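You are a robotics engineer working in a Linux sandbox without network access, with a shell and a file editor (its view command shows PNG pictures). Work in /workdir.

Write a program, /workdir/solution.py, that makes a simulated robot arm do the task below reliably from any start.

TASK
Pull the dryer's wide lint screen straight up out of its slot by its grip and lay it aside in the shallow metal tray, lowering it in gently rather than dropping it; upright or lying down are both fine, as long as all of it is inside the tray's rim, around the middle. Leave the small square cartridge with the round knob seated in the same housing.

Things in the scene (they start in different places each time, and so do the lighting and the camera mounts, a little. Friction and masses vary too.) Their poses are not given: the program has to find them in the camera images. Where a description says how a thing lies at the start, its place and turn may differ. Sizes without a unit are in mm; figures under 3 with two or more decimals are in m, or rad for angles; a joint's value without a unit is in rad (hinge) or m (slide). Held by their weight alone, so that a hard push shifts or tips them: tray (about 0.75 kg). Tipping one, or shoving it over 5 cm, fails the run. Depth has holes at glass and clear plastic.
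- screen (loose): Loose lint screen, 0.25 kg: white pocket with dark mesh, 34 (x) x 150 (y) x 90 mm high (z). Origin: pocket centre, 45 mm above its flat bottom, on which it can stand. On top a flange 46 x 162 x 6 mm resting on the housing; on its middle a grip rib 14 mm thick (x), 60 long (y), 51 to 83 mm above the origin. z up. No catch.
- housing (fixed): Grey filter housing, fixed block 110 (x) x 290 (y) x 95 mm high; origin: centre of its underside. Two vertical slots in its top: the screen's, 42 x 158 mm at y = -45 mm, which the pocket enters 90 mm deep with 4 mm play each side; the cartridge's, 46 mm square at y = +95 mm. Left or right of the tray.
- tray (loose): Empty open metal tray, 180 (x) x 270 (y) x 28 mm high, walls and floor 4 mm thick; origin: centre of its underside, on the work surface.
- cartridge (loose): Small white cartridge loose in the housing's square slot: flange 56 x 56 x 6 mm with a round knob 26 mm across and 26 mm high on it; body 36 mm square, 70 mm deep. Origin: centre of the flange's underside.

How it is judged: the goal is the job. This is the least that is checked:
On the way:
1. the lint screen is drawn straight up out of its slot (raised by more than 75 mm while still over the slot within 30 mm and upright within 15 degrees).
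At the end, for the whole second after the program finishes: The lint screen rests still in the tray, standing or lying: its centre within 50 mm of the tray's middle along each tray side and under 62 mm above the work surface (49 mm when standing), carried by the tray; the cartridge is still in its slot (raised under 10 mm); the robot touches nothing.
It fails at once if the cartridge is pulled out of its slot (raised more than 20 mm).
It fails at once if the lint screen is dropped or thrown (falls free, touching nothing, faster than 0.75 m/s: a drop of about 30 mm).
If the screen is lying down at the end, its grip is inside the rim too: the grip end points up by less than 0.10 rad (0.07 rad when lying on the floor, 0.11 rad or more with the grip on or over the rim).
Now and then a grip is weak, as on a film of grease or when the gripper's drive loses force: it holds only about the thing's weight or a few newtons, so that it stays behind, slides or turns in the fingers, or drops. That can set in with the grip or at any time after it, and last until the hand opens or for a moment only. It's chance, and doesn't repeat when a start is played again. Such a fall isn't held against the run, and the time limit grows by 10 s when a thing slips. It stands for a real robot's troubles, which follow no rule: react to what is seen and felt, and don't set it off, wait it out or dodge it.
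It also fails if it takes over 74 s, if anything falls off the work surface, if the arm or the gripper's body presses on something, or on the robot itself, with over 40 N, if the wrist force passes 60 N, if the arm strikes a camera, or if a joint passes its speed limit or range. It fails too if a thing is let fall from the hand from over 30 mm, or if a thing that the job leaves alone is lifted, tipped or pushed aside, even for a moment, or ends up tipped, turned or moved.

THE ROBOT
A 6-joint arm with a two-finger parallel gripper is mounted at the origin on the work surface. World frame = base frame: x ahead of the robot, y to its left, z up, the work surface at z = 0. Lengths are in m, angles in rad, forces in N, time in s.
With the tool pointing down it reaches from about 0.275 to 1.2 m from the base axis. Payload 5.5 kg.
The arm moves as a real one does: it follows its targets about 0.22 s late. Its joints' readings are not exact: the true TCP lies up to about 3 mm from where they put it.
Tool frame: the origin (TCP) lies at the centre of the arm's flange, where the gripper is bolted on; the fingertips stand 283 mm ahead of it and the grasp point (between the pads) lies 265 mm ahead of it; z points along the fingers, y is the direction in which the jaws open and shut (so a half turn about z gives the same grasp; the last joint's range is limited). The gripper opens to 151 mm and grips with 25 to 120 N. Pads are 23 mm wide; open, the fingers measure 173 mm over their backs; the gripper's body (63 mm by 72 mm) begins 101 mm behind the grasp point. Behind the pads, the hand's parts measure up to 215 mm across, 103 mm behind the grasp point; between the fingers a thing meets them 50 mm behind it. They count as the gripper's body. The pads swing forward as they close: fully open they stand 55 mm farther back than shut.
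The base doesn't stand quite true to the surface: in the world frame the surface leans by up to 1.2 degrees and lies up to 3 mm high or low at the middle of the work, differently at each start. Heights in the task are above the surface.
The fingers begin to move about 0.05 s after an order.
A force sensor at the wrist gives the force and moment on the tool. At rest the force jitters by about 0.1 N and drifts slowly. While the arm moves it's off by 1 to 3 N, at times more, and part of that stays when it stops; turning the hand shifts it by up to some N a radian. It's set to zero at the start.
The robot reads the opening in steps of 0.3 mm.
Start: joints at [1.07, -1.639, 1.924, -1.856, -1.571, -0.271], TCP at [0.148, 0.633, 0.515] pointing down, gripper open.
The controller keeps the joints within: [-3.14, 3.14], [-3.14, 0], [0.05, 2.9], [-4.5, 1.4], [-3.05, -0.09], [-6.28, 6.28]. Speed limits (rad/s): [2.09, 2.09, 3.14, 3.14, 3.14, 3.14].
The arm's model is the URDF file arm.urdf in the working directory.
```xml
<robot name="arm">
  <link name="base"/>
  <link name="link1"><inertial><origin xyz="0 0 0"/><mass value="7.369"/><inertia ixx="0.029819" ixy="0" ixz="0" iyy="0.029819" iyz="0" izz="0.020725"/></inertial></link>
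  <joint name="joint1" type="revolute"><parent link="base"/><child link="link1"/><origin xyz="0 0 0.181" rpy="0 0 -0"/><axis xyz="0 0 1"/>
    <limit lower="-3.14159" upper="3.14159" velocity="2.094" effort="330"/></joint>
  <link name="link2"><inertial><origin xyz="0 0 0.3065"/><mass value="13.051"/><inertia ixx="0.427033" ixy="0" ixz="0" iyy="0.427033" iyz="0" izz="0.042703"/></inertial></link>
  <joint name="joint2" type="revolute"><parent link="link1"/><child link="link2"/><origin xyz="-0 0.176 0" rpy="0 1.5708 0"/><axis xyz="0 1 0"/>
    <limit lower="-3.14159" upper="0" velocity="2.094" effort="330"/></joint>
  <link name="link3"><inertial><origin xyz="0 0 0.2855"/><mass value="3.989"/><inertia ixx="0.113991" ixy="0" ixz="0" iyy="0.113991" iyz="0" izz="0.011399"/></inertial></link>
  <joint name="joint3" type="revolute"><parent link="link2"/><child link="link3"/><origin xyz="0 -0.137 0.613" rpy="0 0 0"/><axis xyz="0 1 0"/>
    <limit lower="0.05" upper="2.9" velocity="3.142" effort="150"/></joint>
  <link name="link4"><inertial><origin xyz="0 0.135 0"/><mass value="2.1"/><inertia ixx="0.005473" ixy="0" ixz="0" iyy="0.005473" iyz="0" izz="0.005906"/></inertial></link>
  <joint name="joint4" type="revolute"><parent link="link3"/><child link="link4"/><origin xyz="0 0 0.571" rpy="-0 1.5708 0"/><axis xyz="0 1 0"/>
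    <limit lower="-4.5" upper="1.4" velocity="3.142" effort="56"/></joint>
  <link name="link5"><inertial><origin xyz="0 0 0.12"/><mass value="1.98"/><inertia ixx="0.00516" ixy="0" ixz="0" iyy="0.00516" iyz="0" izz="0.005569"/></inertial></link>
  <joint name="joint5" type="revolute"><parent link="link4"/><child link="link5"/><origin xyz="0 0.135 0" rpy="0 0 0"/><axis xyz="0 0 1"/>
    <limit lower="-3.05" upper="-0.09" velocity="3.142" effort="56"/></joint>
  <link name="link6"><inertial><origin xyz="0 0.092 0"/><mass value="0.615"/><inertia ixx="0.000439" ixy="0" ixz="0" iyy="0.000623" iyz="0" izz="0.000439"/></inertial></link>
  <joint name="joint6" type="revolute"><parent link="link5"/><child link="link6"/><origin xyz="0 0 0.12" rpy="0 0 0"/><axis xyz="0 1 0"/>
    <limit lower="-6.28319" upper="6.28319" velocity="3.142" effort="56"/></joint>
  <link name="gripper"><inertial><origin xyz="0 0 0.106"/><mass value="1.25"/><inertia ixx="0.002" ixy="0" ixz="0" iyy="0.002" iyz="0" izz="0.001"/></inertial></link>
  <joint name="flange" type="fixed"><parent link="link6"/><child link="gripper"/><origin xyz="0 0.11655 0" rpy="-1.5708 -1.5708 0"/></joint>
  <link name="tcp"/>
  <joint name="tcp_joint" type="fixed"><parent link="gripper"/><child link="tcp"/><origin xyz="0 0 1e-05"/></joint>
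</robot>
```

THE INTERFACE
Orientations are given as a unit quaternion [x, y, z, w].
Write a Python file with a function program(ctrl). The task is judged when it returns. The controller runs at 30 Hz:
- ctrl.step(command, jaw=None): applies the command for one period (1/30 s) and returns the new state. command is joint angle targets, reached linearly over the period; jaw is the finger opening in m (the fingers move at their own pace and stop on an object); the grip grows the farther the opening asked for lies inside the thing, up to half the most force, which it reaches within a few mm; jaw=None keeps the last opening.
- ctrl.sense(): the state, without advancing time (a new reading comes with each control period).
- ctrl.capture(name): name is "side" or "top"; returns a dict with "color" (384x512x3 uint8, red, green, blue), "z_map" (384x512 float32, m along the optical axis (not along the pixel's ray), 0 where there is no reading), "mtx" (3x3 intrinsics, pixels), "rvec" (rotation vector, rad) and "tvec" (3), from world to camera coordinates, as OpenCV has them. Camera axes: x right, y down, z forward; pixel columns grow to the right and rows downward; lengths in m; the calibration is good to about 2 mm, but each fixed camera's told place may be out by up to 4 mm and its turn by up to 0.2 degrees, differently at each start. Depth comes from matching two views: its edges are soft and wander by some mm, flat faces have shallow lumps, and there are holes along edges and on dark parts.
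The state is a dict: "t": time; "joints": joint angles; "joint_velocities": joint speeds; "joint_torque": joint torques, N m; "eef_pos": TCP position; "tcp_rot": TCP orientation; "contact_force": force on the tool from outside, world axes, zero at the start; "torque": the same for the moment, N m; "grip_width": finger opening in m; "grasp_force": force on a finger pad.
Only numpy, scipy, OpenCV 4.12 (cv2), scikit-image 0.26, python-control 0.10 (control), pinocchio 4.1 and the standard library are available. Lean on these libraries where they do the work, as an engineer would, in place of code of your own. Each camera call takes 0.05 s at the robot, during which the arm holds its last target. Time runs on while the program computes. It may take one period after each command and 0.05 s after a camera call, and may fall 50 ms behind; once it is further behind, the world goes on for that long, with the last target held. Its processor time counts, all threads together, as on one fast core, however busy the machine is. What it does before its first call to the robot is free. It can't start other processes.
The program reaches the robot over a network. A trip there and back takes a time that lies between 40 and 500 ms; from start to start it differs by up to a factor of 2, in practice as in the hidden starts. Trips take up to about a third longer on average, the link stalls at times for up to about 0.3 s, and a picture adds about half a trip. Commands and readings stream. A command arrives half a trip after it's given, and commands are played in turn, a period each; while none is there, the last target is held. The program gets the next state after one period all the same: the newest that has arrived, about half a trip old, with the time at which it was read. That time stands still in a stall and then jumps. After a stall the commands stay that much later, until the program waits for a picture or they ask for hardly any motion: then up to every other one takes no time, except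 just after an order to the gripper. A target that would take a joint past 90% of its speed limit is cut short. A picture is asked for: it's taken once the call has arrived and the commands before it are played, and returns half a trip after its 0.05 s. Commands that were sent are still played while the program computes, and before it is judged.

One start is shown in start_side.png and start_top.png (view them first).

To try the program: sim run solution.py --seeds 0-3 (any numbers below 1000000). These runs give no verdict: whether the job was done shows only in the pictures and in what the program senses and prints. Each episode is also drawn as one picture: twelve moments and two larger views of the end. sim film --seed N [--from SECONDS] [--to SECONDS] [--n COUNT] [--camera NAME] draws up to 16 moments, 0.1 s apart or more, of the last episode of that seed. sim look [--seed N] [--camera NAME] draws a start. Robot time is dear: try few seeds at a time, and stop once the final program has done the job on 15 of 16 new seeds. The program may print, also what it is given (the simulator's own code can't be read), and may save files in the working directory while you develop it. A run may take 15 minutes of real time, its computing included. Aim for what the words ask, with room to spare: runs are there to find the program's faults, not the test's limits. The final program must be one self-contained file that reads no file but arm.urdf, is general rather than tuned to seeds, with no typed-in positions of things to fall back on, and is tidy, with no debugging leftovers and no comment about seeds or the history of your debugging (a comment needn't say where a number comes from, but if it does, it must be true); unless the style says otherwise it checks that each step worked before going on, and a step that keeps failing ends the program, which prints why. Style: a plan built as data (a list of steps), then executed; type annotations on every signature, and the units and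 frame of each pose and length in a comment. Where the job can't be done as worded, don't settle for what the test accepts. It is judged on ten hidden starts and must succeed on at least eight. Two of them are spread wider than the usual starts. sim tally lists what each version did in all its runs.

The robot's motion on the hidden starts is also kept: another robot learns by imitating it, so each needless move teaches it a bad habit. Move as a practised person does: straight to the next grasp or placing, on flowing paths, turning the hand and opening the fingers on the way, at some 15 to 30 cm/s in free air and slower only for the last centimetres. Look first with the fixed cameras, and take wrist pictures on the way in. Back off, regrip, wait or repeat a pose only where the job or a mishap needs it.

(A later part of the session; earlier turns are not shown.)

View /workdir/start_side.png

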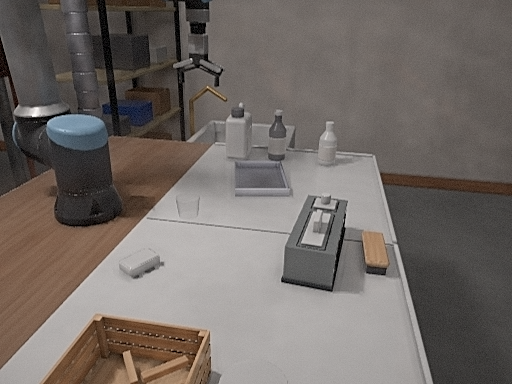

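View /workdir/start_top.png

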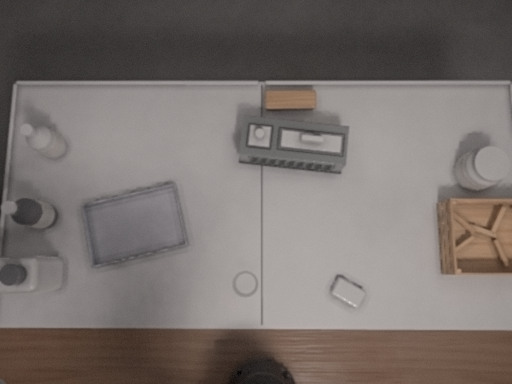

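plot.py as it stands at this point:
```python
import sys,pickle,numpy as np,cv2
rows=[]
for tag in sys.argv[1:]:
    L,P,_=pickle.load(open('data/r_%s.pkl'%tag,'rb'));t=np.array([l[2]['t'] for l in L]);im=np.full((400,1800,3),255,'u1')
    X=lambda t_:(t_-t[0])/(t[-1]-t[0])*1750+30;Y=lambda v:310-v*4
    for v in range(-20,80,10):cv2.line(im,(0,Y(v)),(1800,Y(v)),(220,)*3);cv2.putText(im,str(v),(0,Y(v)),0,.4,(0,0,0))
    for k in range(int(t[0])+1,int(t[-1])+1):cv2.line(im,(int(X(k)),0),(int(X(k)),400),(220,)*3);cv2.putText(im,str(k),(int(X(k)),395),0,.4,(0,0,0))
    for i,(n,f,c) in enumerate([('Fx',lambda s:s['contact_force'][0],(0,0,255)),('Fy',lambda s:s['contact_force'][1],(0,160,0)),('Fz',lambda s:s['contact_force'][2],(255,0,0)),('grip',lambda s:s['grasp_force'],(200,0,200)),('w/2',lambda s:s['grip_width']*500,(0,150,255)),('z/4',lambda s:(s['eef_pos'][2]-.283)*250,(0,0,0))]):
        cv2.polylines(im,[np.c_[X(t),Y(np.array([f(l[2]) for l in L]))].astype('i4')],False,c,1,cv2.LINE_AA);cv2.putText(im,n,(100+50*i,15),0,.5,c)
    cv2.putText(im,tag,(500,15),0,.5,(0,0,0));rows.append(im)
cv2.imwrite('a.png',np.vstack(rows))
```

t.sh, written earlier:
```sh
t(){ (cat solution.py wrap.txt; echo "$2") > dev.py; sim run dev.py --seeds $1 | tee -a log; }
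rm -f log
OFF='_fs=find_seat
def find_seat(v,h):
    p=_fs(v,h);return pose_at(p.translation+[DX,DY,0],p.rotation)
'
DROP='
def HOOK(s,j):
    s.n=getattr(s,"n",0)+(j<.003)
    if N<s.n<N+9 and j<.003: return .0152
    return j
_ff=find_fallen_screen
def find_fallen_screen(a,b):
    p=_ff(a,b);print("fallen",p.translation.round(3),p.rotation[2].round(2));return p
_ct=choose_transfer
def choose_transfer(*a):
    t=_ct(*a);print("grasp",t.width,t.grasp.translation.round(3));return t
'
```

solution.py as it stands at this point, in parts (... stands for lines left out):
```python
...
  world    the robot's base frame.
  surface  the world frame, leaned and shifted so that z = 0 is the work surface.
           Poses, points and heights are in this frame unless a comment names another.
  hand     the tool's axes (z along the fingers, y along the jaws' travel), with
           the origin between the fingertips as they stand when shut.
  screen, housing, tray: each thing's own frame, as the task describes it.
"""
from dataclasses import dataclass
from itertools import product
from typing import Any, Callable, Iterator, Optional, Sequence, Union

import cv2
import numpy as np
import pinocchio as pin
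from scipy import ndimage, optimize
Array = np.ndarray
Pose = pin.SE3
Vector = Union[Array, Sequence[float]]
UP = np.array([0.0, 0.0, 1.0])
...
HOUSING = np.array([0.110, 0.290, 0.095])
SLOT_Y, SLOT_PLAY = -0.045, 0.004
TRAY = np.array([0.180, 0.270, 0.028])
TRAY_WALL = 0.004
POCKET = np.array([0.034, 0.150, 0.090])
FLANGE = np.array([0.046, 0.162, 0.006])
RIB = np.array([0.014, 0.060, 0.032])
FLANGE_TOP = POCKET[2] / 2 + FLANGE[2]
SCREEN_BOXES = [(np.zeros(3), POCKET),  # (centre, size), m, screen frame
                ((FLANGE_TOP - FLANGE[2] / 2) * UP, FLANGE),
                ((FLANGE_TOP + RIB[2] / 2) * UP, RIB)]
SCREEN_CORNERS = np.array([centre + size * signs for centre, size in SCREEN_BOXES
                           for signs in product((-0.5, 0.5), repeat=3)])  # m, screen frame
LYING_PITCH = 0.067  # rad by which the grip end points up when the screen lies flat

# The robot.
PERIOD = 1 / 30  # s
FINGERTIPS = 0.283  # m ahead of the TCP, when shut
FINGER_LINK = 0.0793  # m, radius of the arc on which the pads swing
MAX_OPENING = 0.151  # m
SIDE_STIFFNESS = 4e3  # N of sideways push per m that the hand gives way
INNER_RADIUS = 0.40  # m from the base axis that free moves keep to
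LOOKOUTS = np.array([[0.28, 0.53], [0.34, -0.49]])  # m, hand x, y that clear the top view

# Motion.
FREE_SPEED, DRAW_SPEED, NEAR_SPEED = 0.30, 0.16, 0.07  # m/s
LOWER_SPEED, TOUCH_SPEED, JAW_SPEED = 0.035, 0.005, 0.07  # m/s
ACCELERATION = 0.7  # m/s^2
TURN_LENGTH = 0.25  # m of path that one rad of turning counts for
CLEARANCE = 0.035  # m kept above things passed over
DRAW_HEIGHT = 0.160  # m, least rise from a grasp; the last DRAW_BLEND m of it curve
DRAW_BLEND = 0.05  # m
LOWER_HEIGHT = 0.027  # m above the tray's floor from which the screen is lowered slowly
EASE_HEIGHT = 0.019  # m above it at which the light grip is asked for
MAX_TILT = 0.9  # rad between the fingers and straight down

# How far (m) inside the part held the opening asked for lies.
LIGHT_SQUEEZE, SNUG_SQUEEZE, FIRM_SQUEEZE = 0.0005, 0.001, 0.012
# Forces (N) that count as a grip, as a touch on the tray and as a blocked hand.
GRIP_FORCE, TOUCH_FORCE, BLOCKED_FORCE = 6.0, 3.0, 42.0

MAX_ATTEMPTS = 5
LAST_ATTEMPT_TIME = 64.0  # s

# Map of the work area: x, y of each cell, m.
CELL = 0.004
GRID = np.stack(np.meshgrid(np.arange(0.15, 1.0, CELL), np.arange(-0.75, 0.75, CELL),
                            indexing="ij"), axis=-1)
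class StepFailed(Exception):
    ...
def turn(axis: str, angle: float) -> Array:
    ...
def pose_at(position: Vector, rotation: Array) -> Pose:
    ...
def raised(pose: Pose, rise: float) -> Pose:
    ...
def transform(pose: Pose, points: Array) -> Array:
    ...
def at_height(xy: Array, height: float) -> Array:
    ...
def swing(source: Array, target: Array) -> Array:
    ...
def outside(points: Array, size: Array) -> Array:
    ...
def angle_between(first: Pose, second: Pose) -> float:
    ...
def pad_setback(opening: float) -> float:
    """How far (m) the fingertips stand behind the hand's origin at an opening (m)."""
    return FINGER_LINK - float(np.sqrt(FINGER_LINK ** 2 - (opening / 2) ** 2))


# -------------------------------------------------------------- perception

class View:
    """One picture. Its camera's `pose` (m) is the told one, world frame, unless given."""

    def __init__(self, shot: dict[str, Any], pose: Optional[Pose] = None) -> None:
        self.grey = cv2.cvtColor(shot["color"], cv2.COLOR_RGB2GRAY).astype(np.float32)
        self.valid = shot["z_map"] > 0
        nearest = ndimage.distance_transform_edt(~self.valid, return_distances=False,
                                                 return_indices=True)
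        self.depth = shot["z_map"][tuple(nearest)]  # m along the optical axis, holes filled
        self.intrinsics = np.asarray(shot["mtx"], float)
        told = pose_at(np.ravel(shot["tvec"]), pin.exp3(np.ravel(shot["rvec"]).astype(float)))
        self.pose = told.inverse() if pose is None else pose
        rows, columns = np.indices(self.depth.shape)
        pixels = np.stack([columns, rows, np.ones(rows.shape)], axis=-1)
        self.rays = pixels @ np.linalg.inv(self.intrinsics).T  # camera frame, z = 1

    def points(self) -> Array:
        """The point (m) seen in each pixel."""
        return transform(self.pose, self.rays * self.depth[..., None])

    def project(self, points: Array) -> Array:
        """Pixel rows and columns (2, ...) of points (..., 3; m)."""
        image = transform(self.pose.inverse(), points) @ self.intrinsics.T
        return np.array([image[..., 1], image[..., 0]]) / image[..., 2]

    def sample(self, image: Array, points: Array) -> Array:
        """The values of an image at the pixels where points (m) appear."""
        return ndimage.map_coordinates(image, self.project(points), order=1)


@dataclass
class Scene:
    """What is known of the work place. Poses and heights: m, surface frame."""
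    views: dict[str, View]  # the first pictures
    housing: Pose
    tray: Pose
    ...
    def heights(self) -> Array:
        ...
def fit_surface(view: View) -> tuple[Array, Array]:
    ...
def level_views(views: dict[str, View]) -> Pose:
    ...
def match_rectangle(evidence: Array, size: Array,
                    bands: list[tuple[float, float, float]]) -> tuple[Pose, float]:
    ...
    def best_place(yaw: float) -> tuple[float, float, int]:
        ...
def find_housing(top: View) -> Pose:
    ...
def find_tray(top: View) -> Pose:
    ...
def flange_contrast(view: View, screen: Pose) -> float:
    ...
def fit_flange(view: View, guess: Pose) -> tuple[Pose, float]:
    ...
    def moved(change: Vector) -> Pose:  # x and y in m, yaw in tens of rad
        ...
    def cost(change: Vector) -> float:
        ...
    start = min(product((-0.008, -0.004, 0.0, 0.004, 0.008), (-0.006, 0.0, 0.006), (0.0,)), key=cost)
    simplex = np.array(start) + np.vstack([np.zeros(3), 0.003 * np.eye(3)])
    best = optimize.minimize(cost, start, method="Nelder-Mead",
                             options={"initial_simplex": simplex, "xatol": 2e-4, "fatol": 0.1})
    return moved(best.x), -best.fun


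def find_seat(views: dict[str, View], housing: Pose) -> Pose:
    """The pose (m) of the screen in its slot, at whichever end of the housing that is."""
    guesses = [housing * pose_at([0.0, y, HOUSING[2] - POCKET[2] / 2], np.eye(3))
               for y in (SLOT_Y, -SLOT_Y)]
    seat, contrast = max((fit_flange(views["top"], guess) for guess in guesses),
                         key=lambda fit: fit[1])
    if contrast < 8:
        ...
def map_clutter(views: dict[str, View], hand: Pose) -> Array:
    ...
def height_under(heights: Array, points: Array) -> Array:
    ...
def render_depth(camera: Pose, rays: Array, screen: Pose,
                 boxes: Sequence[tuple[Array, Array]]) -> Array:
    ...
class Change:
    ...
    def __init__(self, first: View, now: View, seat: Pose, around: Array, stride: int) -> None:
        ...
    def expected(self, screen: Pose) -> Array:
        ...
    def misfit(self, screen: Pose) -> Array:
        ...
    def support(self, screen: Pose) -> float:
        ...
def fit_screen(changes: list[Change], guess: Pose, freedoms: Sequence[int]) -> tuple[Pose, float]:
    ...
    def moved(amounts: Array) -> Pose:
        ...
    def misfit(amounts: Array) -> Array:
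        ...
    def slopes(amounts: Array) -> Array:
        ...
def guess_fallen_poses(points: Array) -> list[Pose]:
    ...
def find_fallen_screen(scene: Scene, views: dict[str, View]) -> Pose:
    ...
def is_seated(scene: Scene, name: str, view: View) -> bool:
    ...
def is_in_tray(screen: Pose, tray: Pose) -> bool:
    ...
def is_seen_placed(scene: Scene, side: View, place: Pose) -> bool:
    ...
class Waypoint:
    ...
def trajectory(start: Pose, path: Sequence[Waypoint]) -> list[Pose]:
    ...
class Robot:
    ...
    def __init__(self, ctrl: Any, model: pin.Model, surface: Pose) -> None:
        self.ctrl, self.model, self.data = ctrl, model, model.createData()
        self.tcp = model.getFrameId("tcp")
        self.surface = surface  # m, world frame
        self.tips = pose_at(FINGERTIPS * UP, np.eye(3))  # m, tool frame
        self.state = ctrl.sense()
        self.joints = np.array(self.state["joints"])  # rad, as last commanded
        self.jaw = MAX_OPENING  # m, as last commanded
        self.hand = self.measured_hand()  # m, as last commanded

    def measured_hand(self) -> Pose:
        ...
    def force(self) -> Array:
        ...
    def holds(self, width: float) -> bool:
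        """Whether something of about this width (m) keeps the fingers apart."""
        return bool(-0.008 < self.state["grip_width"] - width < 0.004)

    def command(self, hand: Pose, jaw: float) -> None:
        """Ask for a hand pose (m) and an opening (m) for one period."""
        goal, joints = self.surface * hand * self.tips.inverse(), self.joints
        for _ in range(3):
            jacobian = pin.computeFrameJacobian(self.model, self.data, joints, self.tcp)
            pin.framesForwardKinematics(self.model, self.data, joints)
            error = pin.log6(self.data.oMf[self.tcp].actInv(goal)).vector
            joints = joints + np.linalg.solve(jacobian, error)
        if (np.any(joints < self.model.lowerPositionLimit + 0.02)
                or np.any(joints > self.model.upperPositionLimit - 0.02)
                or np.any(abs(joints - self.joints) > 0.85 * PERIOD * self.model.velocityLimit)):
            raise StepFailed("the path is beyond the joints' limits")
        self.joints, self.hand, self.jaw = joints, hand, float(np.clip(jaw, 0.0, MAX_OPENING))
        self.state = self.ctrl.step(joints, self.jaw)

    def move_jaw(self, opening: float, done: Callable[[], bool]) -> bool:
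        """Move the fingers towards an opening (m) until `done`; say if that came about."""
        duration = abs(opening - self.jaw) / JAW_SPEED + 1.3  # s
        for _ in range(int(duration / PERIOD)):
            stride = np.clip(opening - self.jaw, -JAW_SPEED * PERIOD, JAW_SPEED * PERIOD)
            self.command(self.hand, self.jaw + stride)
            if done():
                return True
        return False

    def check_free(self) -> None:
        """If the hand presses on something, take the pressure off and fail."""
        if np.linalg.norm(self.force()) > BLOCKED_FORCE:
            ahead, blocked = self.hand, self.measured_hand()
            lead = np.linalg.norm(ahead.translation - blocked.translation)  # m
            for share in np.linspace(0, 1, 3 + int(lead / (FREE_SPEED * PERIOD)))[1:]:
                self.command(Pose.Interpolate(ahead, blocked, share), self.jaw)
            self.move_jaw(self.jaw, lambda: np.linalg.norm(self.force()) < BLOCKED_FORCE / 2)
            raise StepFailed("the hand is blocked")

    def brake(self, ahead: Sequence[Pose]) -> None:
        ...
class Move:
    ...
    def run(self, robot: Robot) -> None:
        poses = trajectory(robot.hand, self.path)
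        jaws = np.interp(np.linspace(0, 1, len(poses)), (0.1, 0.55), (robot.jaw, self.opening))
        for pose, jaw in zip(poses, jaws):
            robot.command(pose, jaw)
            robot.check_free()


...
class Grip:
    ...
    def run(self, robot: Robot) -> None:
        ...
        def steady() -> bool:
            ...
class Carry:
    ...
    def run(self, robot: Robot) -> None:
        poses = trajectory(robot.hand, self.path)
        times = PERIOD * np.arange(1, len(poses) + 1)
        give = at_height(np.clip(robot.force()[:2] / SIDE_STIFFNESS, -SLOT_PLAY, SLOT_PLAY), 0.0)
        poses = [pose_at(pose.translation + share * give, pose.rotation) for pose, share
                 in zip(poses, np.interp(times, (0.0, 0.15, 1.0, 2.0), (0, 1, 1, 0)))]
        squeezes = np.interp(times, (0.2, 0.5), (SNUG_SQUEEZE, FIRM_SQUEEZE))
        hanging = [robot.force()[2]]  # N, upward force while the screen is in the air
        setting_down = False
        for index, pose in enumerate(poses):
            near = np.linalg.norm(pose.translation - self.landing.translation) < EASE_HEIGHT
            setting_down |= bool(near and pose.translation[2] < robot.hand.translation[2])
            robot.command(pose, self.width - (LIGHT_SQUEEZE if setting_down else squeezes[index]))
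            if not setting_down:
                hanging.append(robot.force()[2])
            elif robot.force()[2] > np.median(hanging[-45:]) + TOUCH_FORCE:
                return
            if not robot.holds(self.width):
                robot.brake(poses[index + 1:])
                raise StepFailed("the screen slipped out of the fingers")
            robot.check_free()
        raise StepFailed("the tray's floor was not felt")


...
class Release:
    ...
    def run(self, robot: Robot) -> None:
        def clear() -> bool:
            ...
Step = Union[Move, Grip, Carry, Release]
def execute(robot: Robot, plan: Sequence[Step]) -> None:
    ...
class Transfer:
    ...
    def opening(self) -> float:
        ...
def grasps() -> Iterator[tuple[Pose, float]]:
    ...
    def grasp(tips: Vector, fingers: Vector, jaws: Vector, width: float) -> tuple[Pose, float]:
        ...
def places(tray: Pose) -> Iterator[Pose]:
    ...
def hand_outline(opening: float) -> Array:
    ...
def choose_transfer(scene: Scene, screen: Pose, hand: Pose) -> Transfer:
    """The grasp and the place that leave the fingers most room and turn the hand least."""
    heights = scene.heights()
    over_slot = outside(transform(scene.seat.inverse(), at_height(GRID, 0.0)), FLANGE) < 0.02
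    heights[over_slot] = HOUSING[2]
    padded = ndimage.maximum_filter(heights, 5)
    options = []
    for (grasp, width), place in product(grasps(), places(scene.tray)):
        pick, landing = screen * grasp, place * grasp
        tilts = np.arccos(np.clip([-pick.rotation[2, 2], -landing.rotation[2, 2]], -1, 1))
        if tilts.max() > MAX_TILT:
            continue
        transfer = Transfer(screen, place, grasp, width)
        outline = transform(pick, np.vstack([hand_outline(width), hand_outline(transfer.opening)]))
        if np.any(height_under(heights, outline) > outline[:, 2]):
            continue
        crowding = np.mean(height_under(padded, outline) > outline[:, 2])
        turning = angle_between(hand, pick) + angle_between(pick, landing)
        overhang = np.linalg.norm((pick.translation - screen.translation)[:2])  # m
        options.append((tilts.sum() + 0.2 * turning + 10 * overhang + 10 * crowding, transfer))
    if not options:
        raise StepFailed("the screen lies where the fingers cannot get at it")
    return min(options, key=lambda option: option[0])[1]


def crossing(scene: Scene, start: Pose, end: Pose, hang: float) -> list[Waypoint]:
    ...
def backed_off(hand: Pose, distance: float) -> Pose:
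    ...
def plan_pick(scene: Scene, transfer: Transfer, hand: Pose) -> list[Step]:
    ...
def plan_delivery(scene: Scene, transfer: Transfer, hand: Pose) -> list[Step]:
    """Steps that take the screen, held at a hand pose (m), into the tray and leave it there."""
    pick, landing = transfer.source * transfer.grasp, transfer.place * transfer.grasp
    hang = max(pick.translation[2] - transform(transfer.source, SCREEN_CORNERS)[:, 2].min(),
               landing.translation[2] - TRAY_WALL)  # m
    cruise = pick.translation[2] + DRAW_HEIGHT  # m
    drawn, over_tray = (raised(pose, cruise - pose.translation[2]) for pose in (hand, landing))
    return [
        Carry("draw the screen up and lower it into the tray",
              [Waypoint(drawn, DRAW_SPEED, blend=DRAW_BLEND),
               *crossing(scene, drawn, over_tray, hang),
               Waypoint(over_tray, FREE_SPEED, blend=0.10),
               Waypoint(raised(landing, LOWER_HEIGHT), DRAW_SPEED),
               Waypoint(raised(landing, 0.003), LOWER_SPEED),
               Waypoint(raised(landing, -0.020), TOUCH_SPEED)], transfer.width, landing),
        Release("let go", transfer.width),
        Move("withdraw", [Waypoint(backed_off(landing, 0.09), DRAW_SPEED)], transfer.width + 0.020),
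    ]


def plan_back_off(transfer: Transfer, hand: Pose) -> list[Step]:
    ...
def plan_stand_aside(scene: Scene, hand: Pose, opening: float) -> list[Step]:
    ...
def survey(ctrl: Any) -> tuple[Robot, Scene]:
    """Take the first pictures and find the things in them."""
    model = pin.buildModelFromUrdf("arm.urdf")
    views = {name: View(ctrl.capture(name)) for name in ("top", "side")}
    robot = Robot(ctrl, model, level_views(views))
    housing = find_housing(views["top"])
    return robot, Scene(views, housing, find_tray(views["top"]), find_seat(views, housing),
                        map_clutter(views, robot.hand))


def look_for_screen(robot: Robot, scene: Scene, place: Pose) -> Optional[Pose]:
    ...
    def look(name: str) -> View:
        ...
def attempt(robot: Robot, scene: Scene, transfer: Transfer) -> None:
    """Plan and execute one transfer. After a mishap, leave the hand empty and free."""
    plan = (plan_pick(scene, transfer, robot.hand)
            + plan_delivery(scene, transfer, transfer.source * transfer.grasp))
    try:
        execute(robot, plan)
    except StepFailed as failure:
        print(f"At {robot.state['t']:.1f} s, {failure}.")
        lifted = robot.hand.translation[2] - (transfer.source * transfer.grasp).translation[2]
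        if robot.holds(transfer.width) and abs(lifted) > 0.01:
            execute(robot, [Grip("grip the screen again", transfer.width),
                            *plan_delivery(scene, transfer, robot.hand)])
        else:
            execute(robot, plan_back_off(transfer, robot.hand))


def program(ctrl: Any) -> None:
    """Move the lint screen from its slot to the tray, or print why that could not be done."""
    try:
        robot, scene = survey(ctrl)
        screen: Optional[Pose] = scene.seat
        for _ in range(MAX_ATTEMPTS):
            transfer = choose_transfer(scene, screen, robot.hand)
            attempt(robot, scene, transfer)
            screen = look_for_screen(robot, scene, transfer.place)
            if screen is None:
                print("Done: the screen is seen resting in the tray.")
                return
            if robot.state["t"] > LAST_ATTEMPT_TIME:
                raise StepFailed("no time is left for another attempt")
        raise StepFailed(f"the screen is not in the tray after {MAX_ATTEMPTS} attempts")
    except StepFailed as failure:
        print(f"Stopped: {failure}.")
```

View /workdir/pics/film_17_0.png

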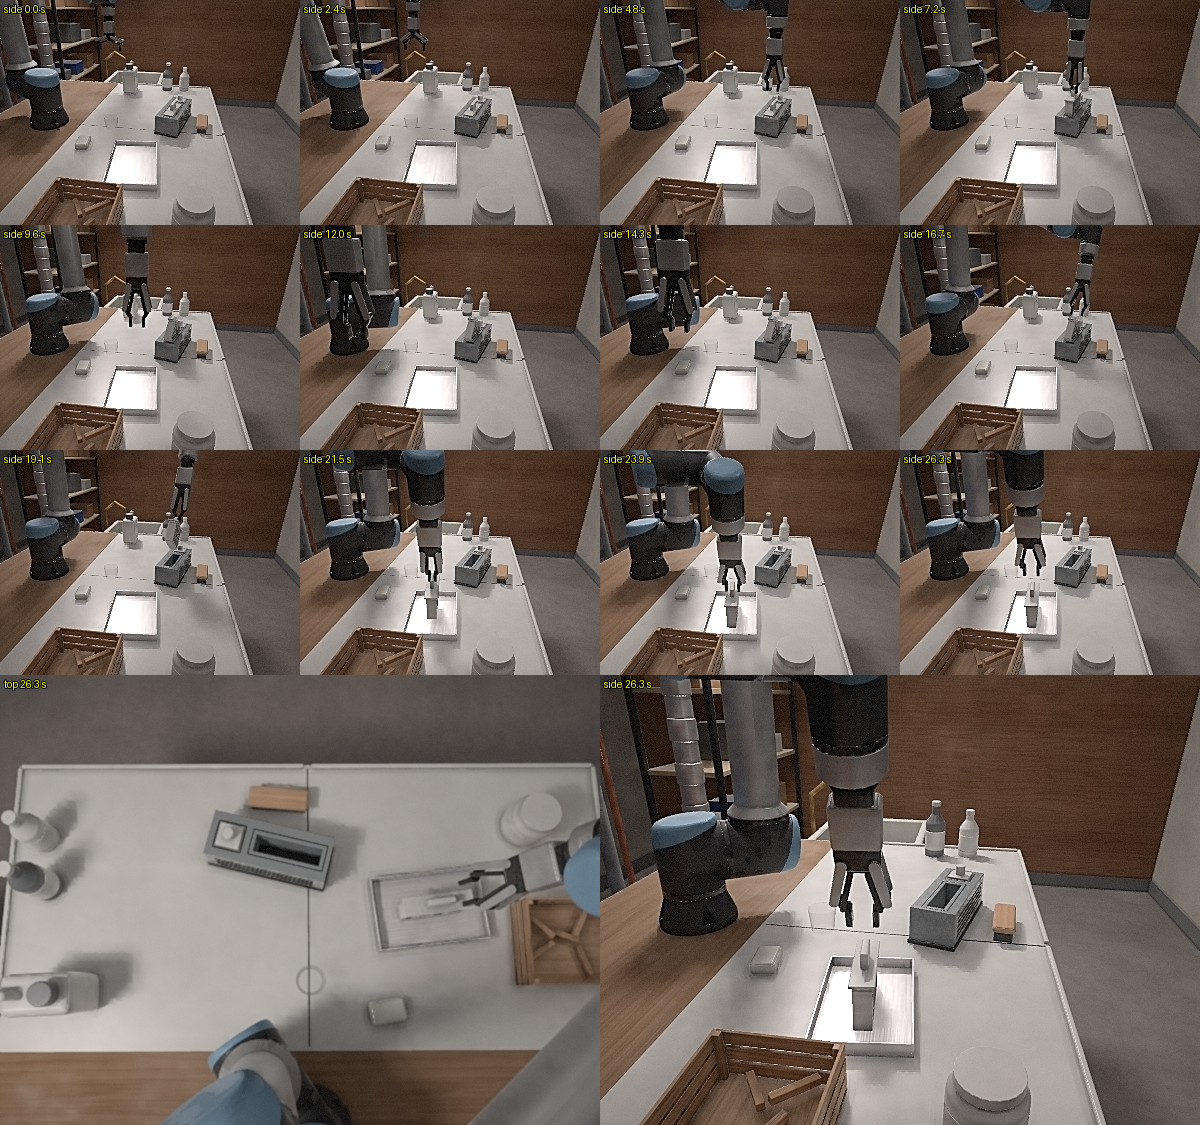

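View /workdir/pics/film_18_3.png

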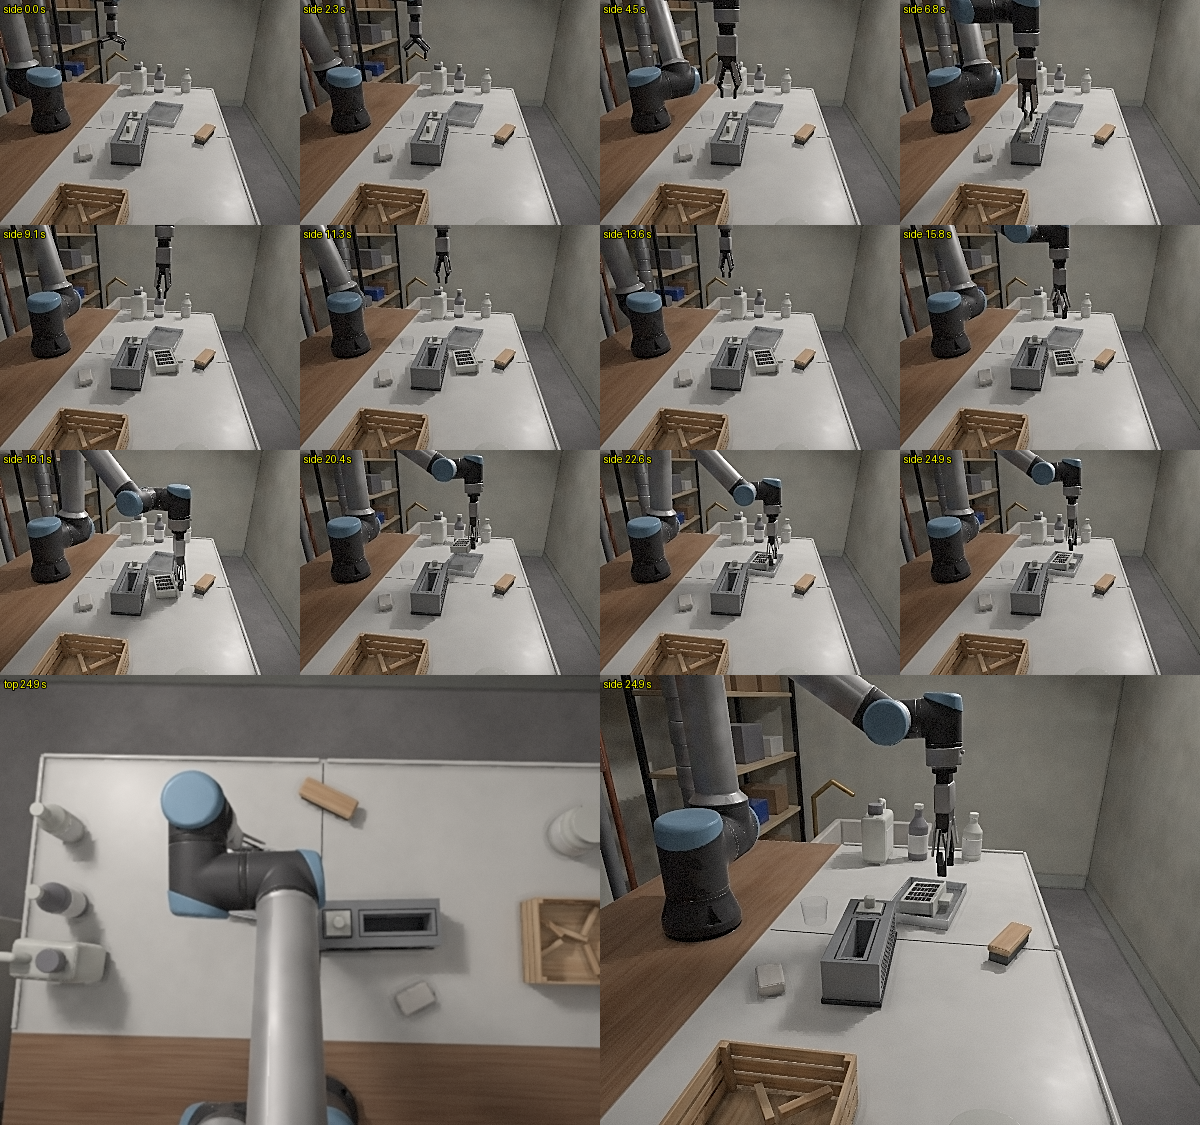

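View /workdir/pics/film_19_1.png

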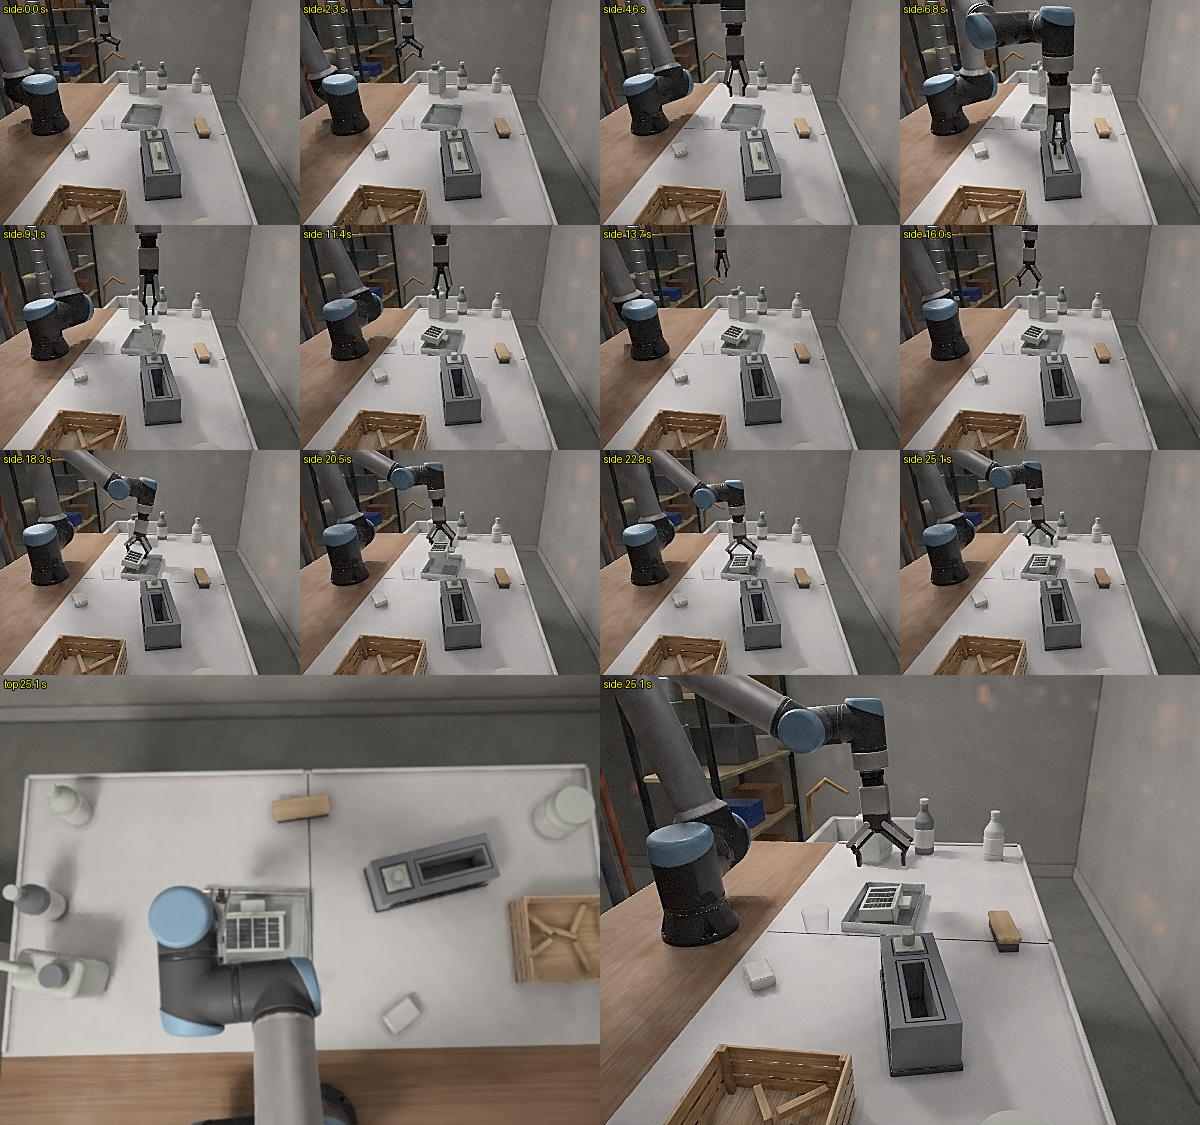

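```bash
cd /workdir; python3 - <<'E'
s=open('solution.py').read()
def R(a,b):
    global s
    assert s.count(a)==1,a
    s=s.replace(a,b)
R('EASE_HEIGHT = 0.019','EASE_HEIGHT = 0.015')
R('from dataclasses','from collections import deque\nfrom dataclasses')
R('PERIOD = 1 / 30  # s\n','PERIOD = 1 / 30  # s\nFEEDBACK_TIME = 1.2  # s within which a command shows in the readings, stalls included\n')
R('/ JAW_SPEED + 1.3','/ JAW_SPEED + FEEDBACK_TIME')
R('''        self.joints = np.array(self.state["joints"])''','''        self.pad_forces = deque([0.0], maxlen=4)  # N, the latest readings
        self.joints = np.array(self.state["joints"])''')
R('''        return bool(-0.008 < self.state["grip_width"] - width < 0.004)''','''        excess = self.state["grip_width"] - width  # m
        return bool(-0.008 < excess < 0.004 and max(self.pad_forces) > 0.2)''')
R('''self.ctrl.step(joints, self.jaw)
''','''self.ctrl.step(joints, self.jaw)
        self.pad_forces.append(self.state["grasp_force"])
''')
a=s.index('    def check_free');b=s.index('    def brake')
s=s[:a]+'''    def recoil(self) -> None:
        """Take back the motion by which the commands are ahead of the newest reading."""
        ahead, behind = self.hand, self.measured_hand()
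        lead = (np.linalg.norm(ahead.translation - behind.translation)
                + TURN_LENGTH * angle_between(ahead, behind))  # m
        for share in np.linspace(0, 1, 3 + int(lead / (FREE_SPEED * PERIOD)))[1:]:
            self.command(Pose.Interpolate(ahead, behind, share), self.jaw)

    def check_free(self) -> None:
        """If the hand presses on something, take the pressure off and fail."""
        if np.linalg.norm(self.force()) > BLOCKED_FORCE:
            self.recoil()
            self.move_jaw(self.jaw, lambda: np.linalg.norm(self.force()) < BLOCKED_FORCE / 2)
            raise StepFailed("the hand is blocked")

'''+s[b:]
R('6.0, 3.0, 42.0','6.0, 3.0, 35.0')
R('''            near = np.linalg.norm(pose.translation - self.landing.translation) < EASE_HEIGHT
            setting_down |= bool(near and pose.translation[2] < robot.hand.translation[2])
''','''            to_go = np.linalg.norm(pose.translation - self.landing.translation)  # m
            sinking = pose.translation[2] < robot.hand.translation[2] - 1e-5
            setting_down |= bool(sinking and to_go < EASE_HEIGHT)
''')
R('''                robot.brake(poses[index + 1:])
                raise StepFailed("the screen slipped out of the fingers")
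            robot.check_free()
''','''                if sinking and to_go < FLANGE[1] / 2:  # the screen may be right below the fingers
                    robot.recoil()
                else:
                    robot.brake(poses[index + 1:])
                raise StepFailed("the screen slipped out of the fingers")
            if times[index] > FEEDBACK_TIME:
                robot.check_free()
''')
R('''        for pose, jaw in zip(poses, jaws):
            robot.command(pose, jaw)
            robot.check_free()''','''        for pose, jaw in zip(poses, jaws):
            robot.command(pose, jaw)
            robot.check_free()''')
R('''    cruise = pick.translation[2] + DRAW_HEIGHT  # m
''','''    cruise = pick.translation[2] + DRAW_HEIGHT  # m
    doubt = 0.003 if transfer.source is scene.seat else 0.010  # m, about the landing's height
''')
R('raised(landing, 0.003)','raised(landing, doubt)')
R('''MAX_OPENING = 0.151  # m
''','''MAX_OPENING = 0.151  # m
HAND_BODY = np.array(list(product((-0.04, 0.04), (-0.04, 0.0, 0.04),
                                  np.linspace(-FINGERTIPS, -0.12, 9))))  # points, m, hand frame
''')
R('''        if np.any(height_under(heights, outline) > outline[:, 2]):
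''','''        body = np.vstack([transform(pose, HAND_BODY) for pose in (pick, landing)])
        if (np.any(height_under(heights, outline) > outline[:, 2])
                or np.any(height_under(padded, body) > body[:, 2])):
''')
a=s.index('    try:\n        execute(robot, plan)');b=s.index('def program')
s=s[:a]+'''    for _ in range(2):
        try:
            execute(robot, plan)
            return
        except StepFailed as failure:
            print(f"Mishap at {robot.state['t']:.1f} s in the step to {failure}.")
        at_source = np.linalg.norm(robot.hand.translation - pick.translation) < 0.01
        if at_source or not robot.holds(transfer.width):
            execute(robot, plan_back_off(transfer, robot.hand))
            return
        plan = plan_delivery(scene, transfer, robot.hand)
    raise StepFailed("the screen is in the hand but cannot be set down")


'''+s[b:]
R('''    plan = (plan_pick(scene, transfer, robot.hand)
            + plan_delivery(scene, transfer, transfer.source * transfer.grasp))
''','''    pick = transfer.source * transfer.grasp  # m, surface frame
    plan = plan_pick(scene, transfer, robot.hand) + plan_delivery(scene, transfer, pick)
''')
R('    housing: Pose\n    tray','    tray')
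R('''    housing = find_housing(views["top"])
    return robot, Scene(views, housing, find_tray(views["top"]), find_seat(views, housing),
                        map_clutter(views, robot.hand))''','''    seat = find_seat(views, find_housing(views["top"]))
    return robot, Scene(views, find_tray(views["top"]), seat, map_clutter(views, robot.hand))''')
open('solution.py','w').write(s)
E
. t.sh
t 2 "$OFF
DX,DY=.005,.004"
t 10-15 ""
python3 plot.py $(awk '/tag/{print $2}' log)
```

View /workdir/a.png

```text
seed 2: ran (14.12 s, 0.3 s of it while the program computed)
  peaks (forces smoothed over 0.04 s; joint_speed as a share of its limit): {'wrist_N': 44.05, 'joint_speed': 0.32}
  printed:
    Done: the screen is seen resting in the tray.
    tag 142236
seed 2 drawn, picture: /workdir/pics/film_20_2.png
1 run
seed 10: ran (14.72 s, 0.3 s of it while the program computed)
  peaks (forces smoothed over 0.04 s; joint_speed as a share of its limit): {'wrist_N': 24.16, 'joint_speed': 0.27}
  printed:
    Done: the screen is seen resting in the tray.
    tag 53108
seed 11: ran (13.17 s, 0.29 s of it while the program computed)
  peaks (forces smoothed over 0.04 s; joint_speed as a share of its limit): {'wrist_N': 19.03, 'joint_speed': 0.36}
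  printed:
    Done: the screen is seen resting in the tray.
    tag 484949
seed 12: ran (15.2 s, 0.3 s of it while the program computed)
  peaks (forces smoothed over 0.04 s; joint_speed as a share of its limit): {'wrist_N': 23.48, 'joint_speed': 0.38}
  printed:
    Done: the screen is seen resting in the tray.
    tag 211942
seed 13: ran (14.7 s, 0.3 s of it while the program computed)
  peaks (forces smoothed over 0.04 s; joint_speed as a share of its limit): {'wrist_N': 23.45, 'joint_speed': 0.37}
  printed:
    Done: the screen is seen resting in the tray.
    tag 395508
seed 14: ran (14.22 s, 0.29 s of it while the program computed)
  peaks (forces smoothed over 0.04 s; joint_speed as a share of its limit): {'wrist_N': 24.48, 'joint_speed': 0.37}
  printed:
    Done: the screen is seen resting in the tray.
    tag 138054
seed 15: ran (13.76 s, 0.29 s of it while the program computed)
  peaks (forces smoothed over 0.04 s; joint_speed as a share of its limit): {'wrist_N': 21.09, 'joint_speed': 0.28}
  printed:
    Done: the screen is seen resting in the tray.
    tag 398059
seed 10 drawn, picture: /workdir/pics/film_26_10.png
seed 11 drawn, picture: /workdir/pics/film_26_11.png
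seed 12 drawn, picture: /workdir/pics/film_26_12.png
seed 13 drawn, picture: /workdir/pics/film_26_13.png
seed 14 drawn, picture: /workdir/pics/film_26_14.png
seed 15 drawn, picture: /workdir/pics/film_26_15.png
6 run
```

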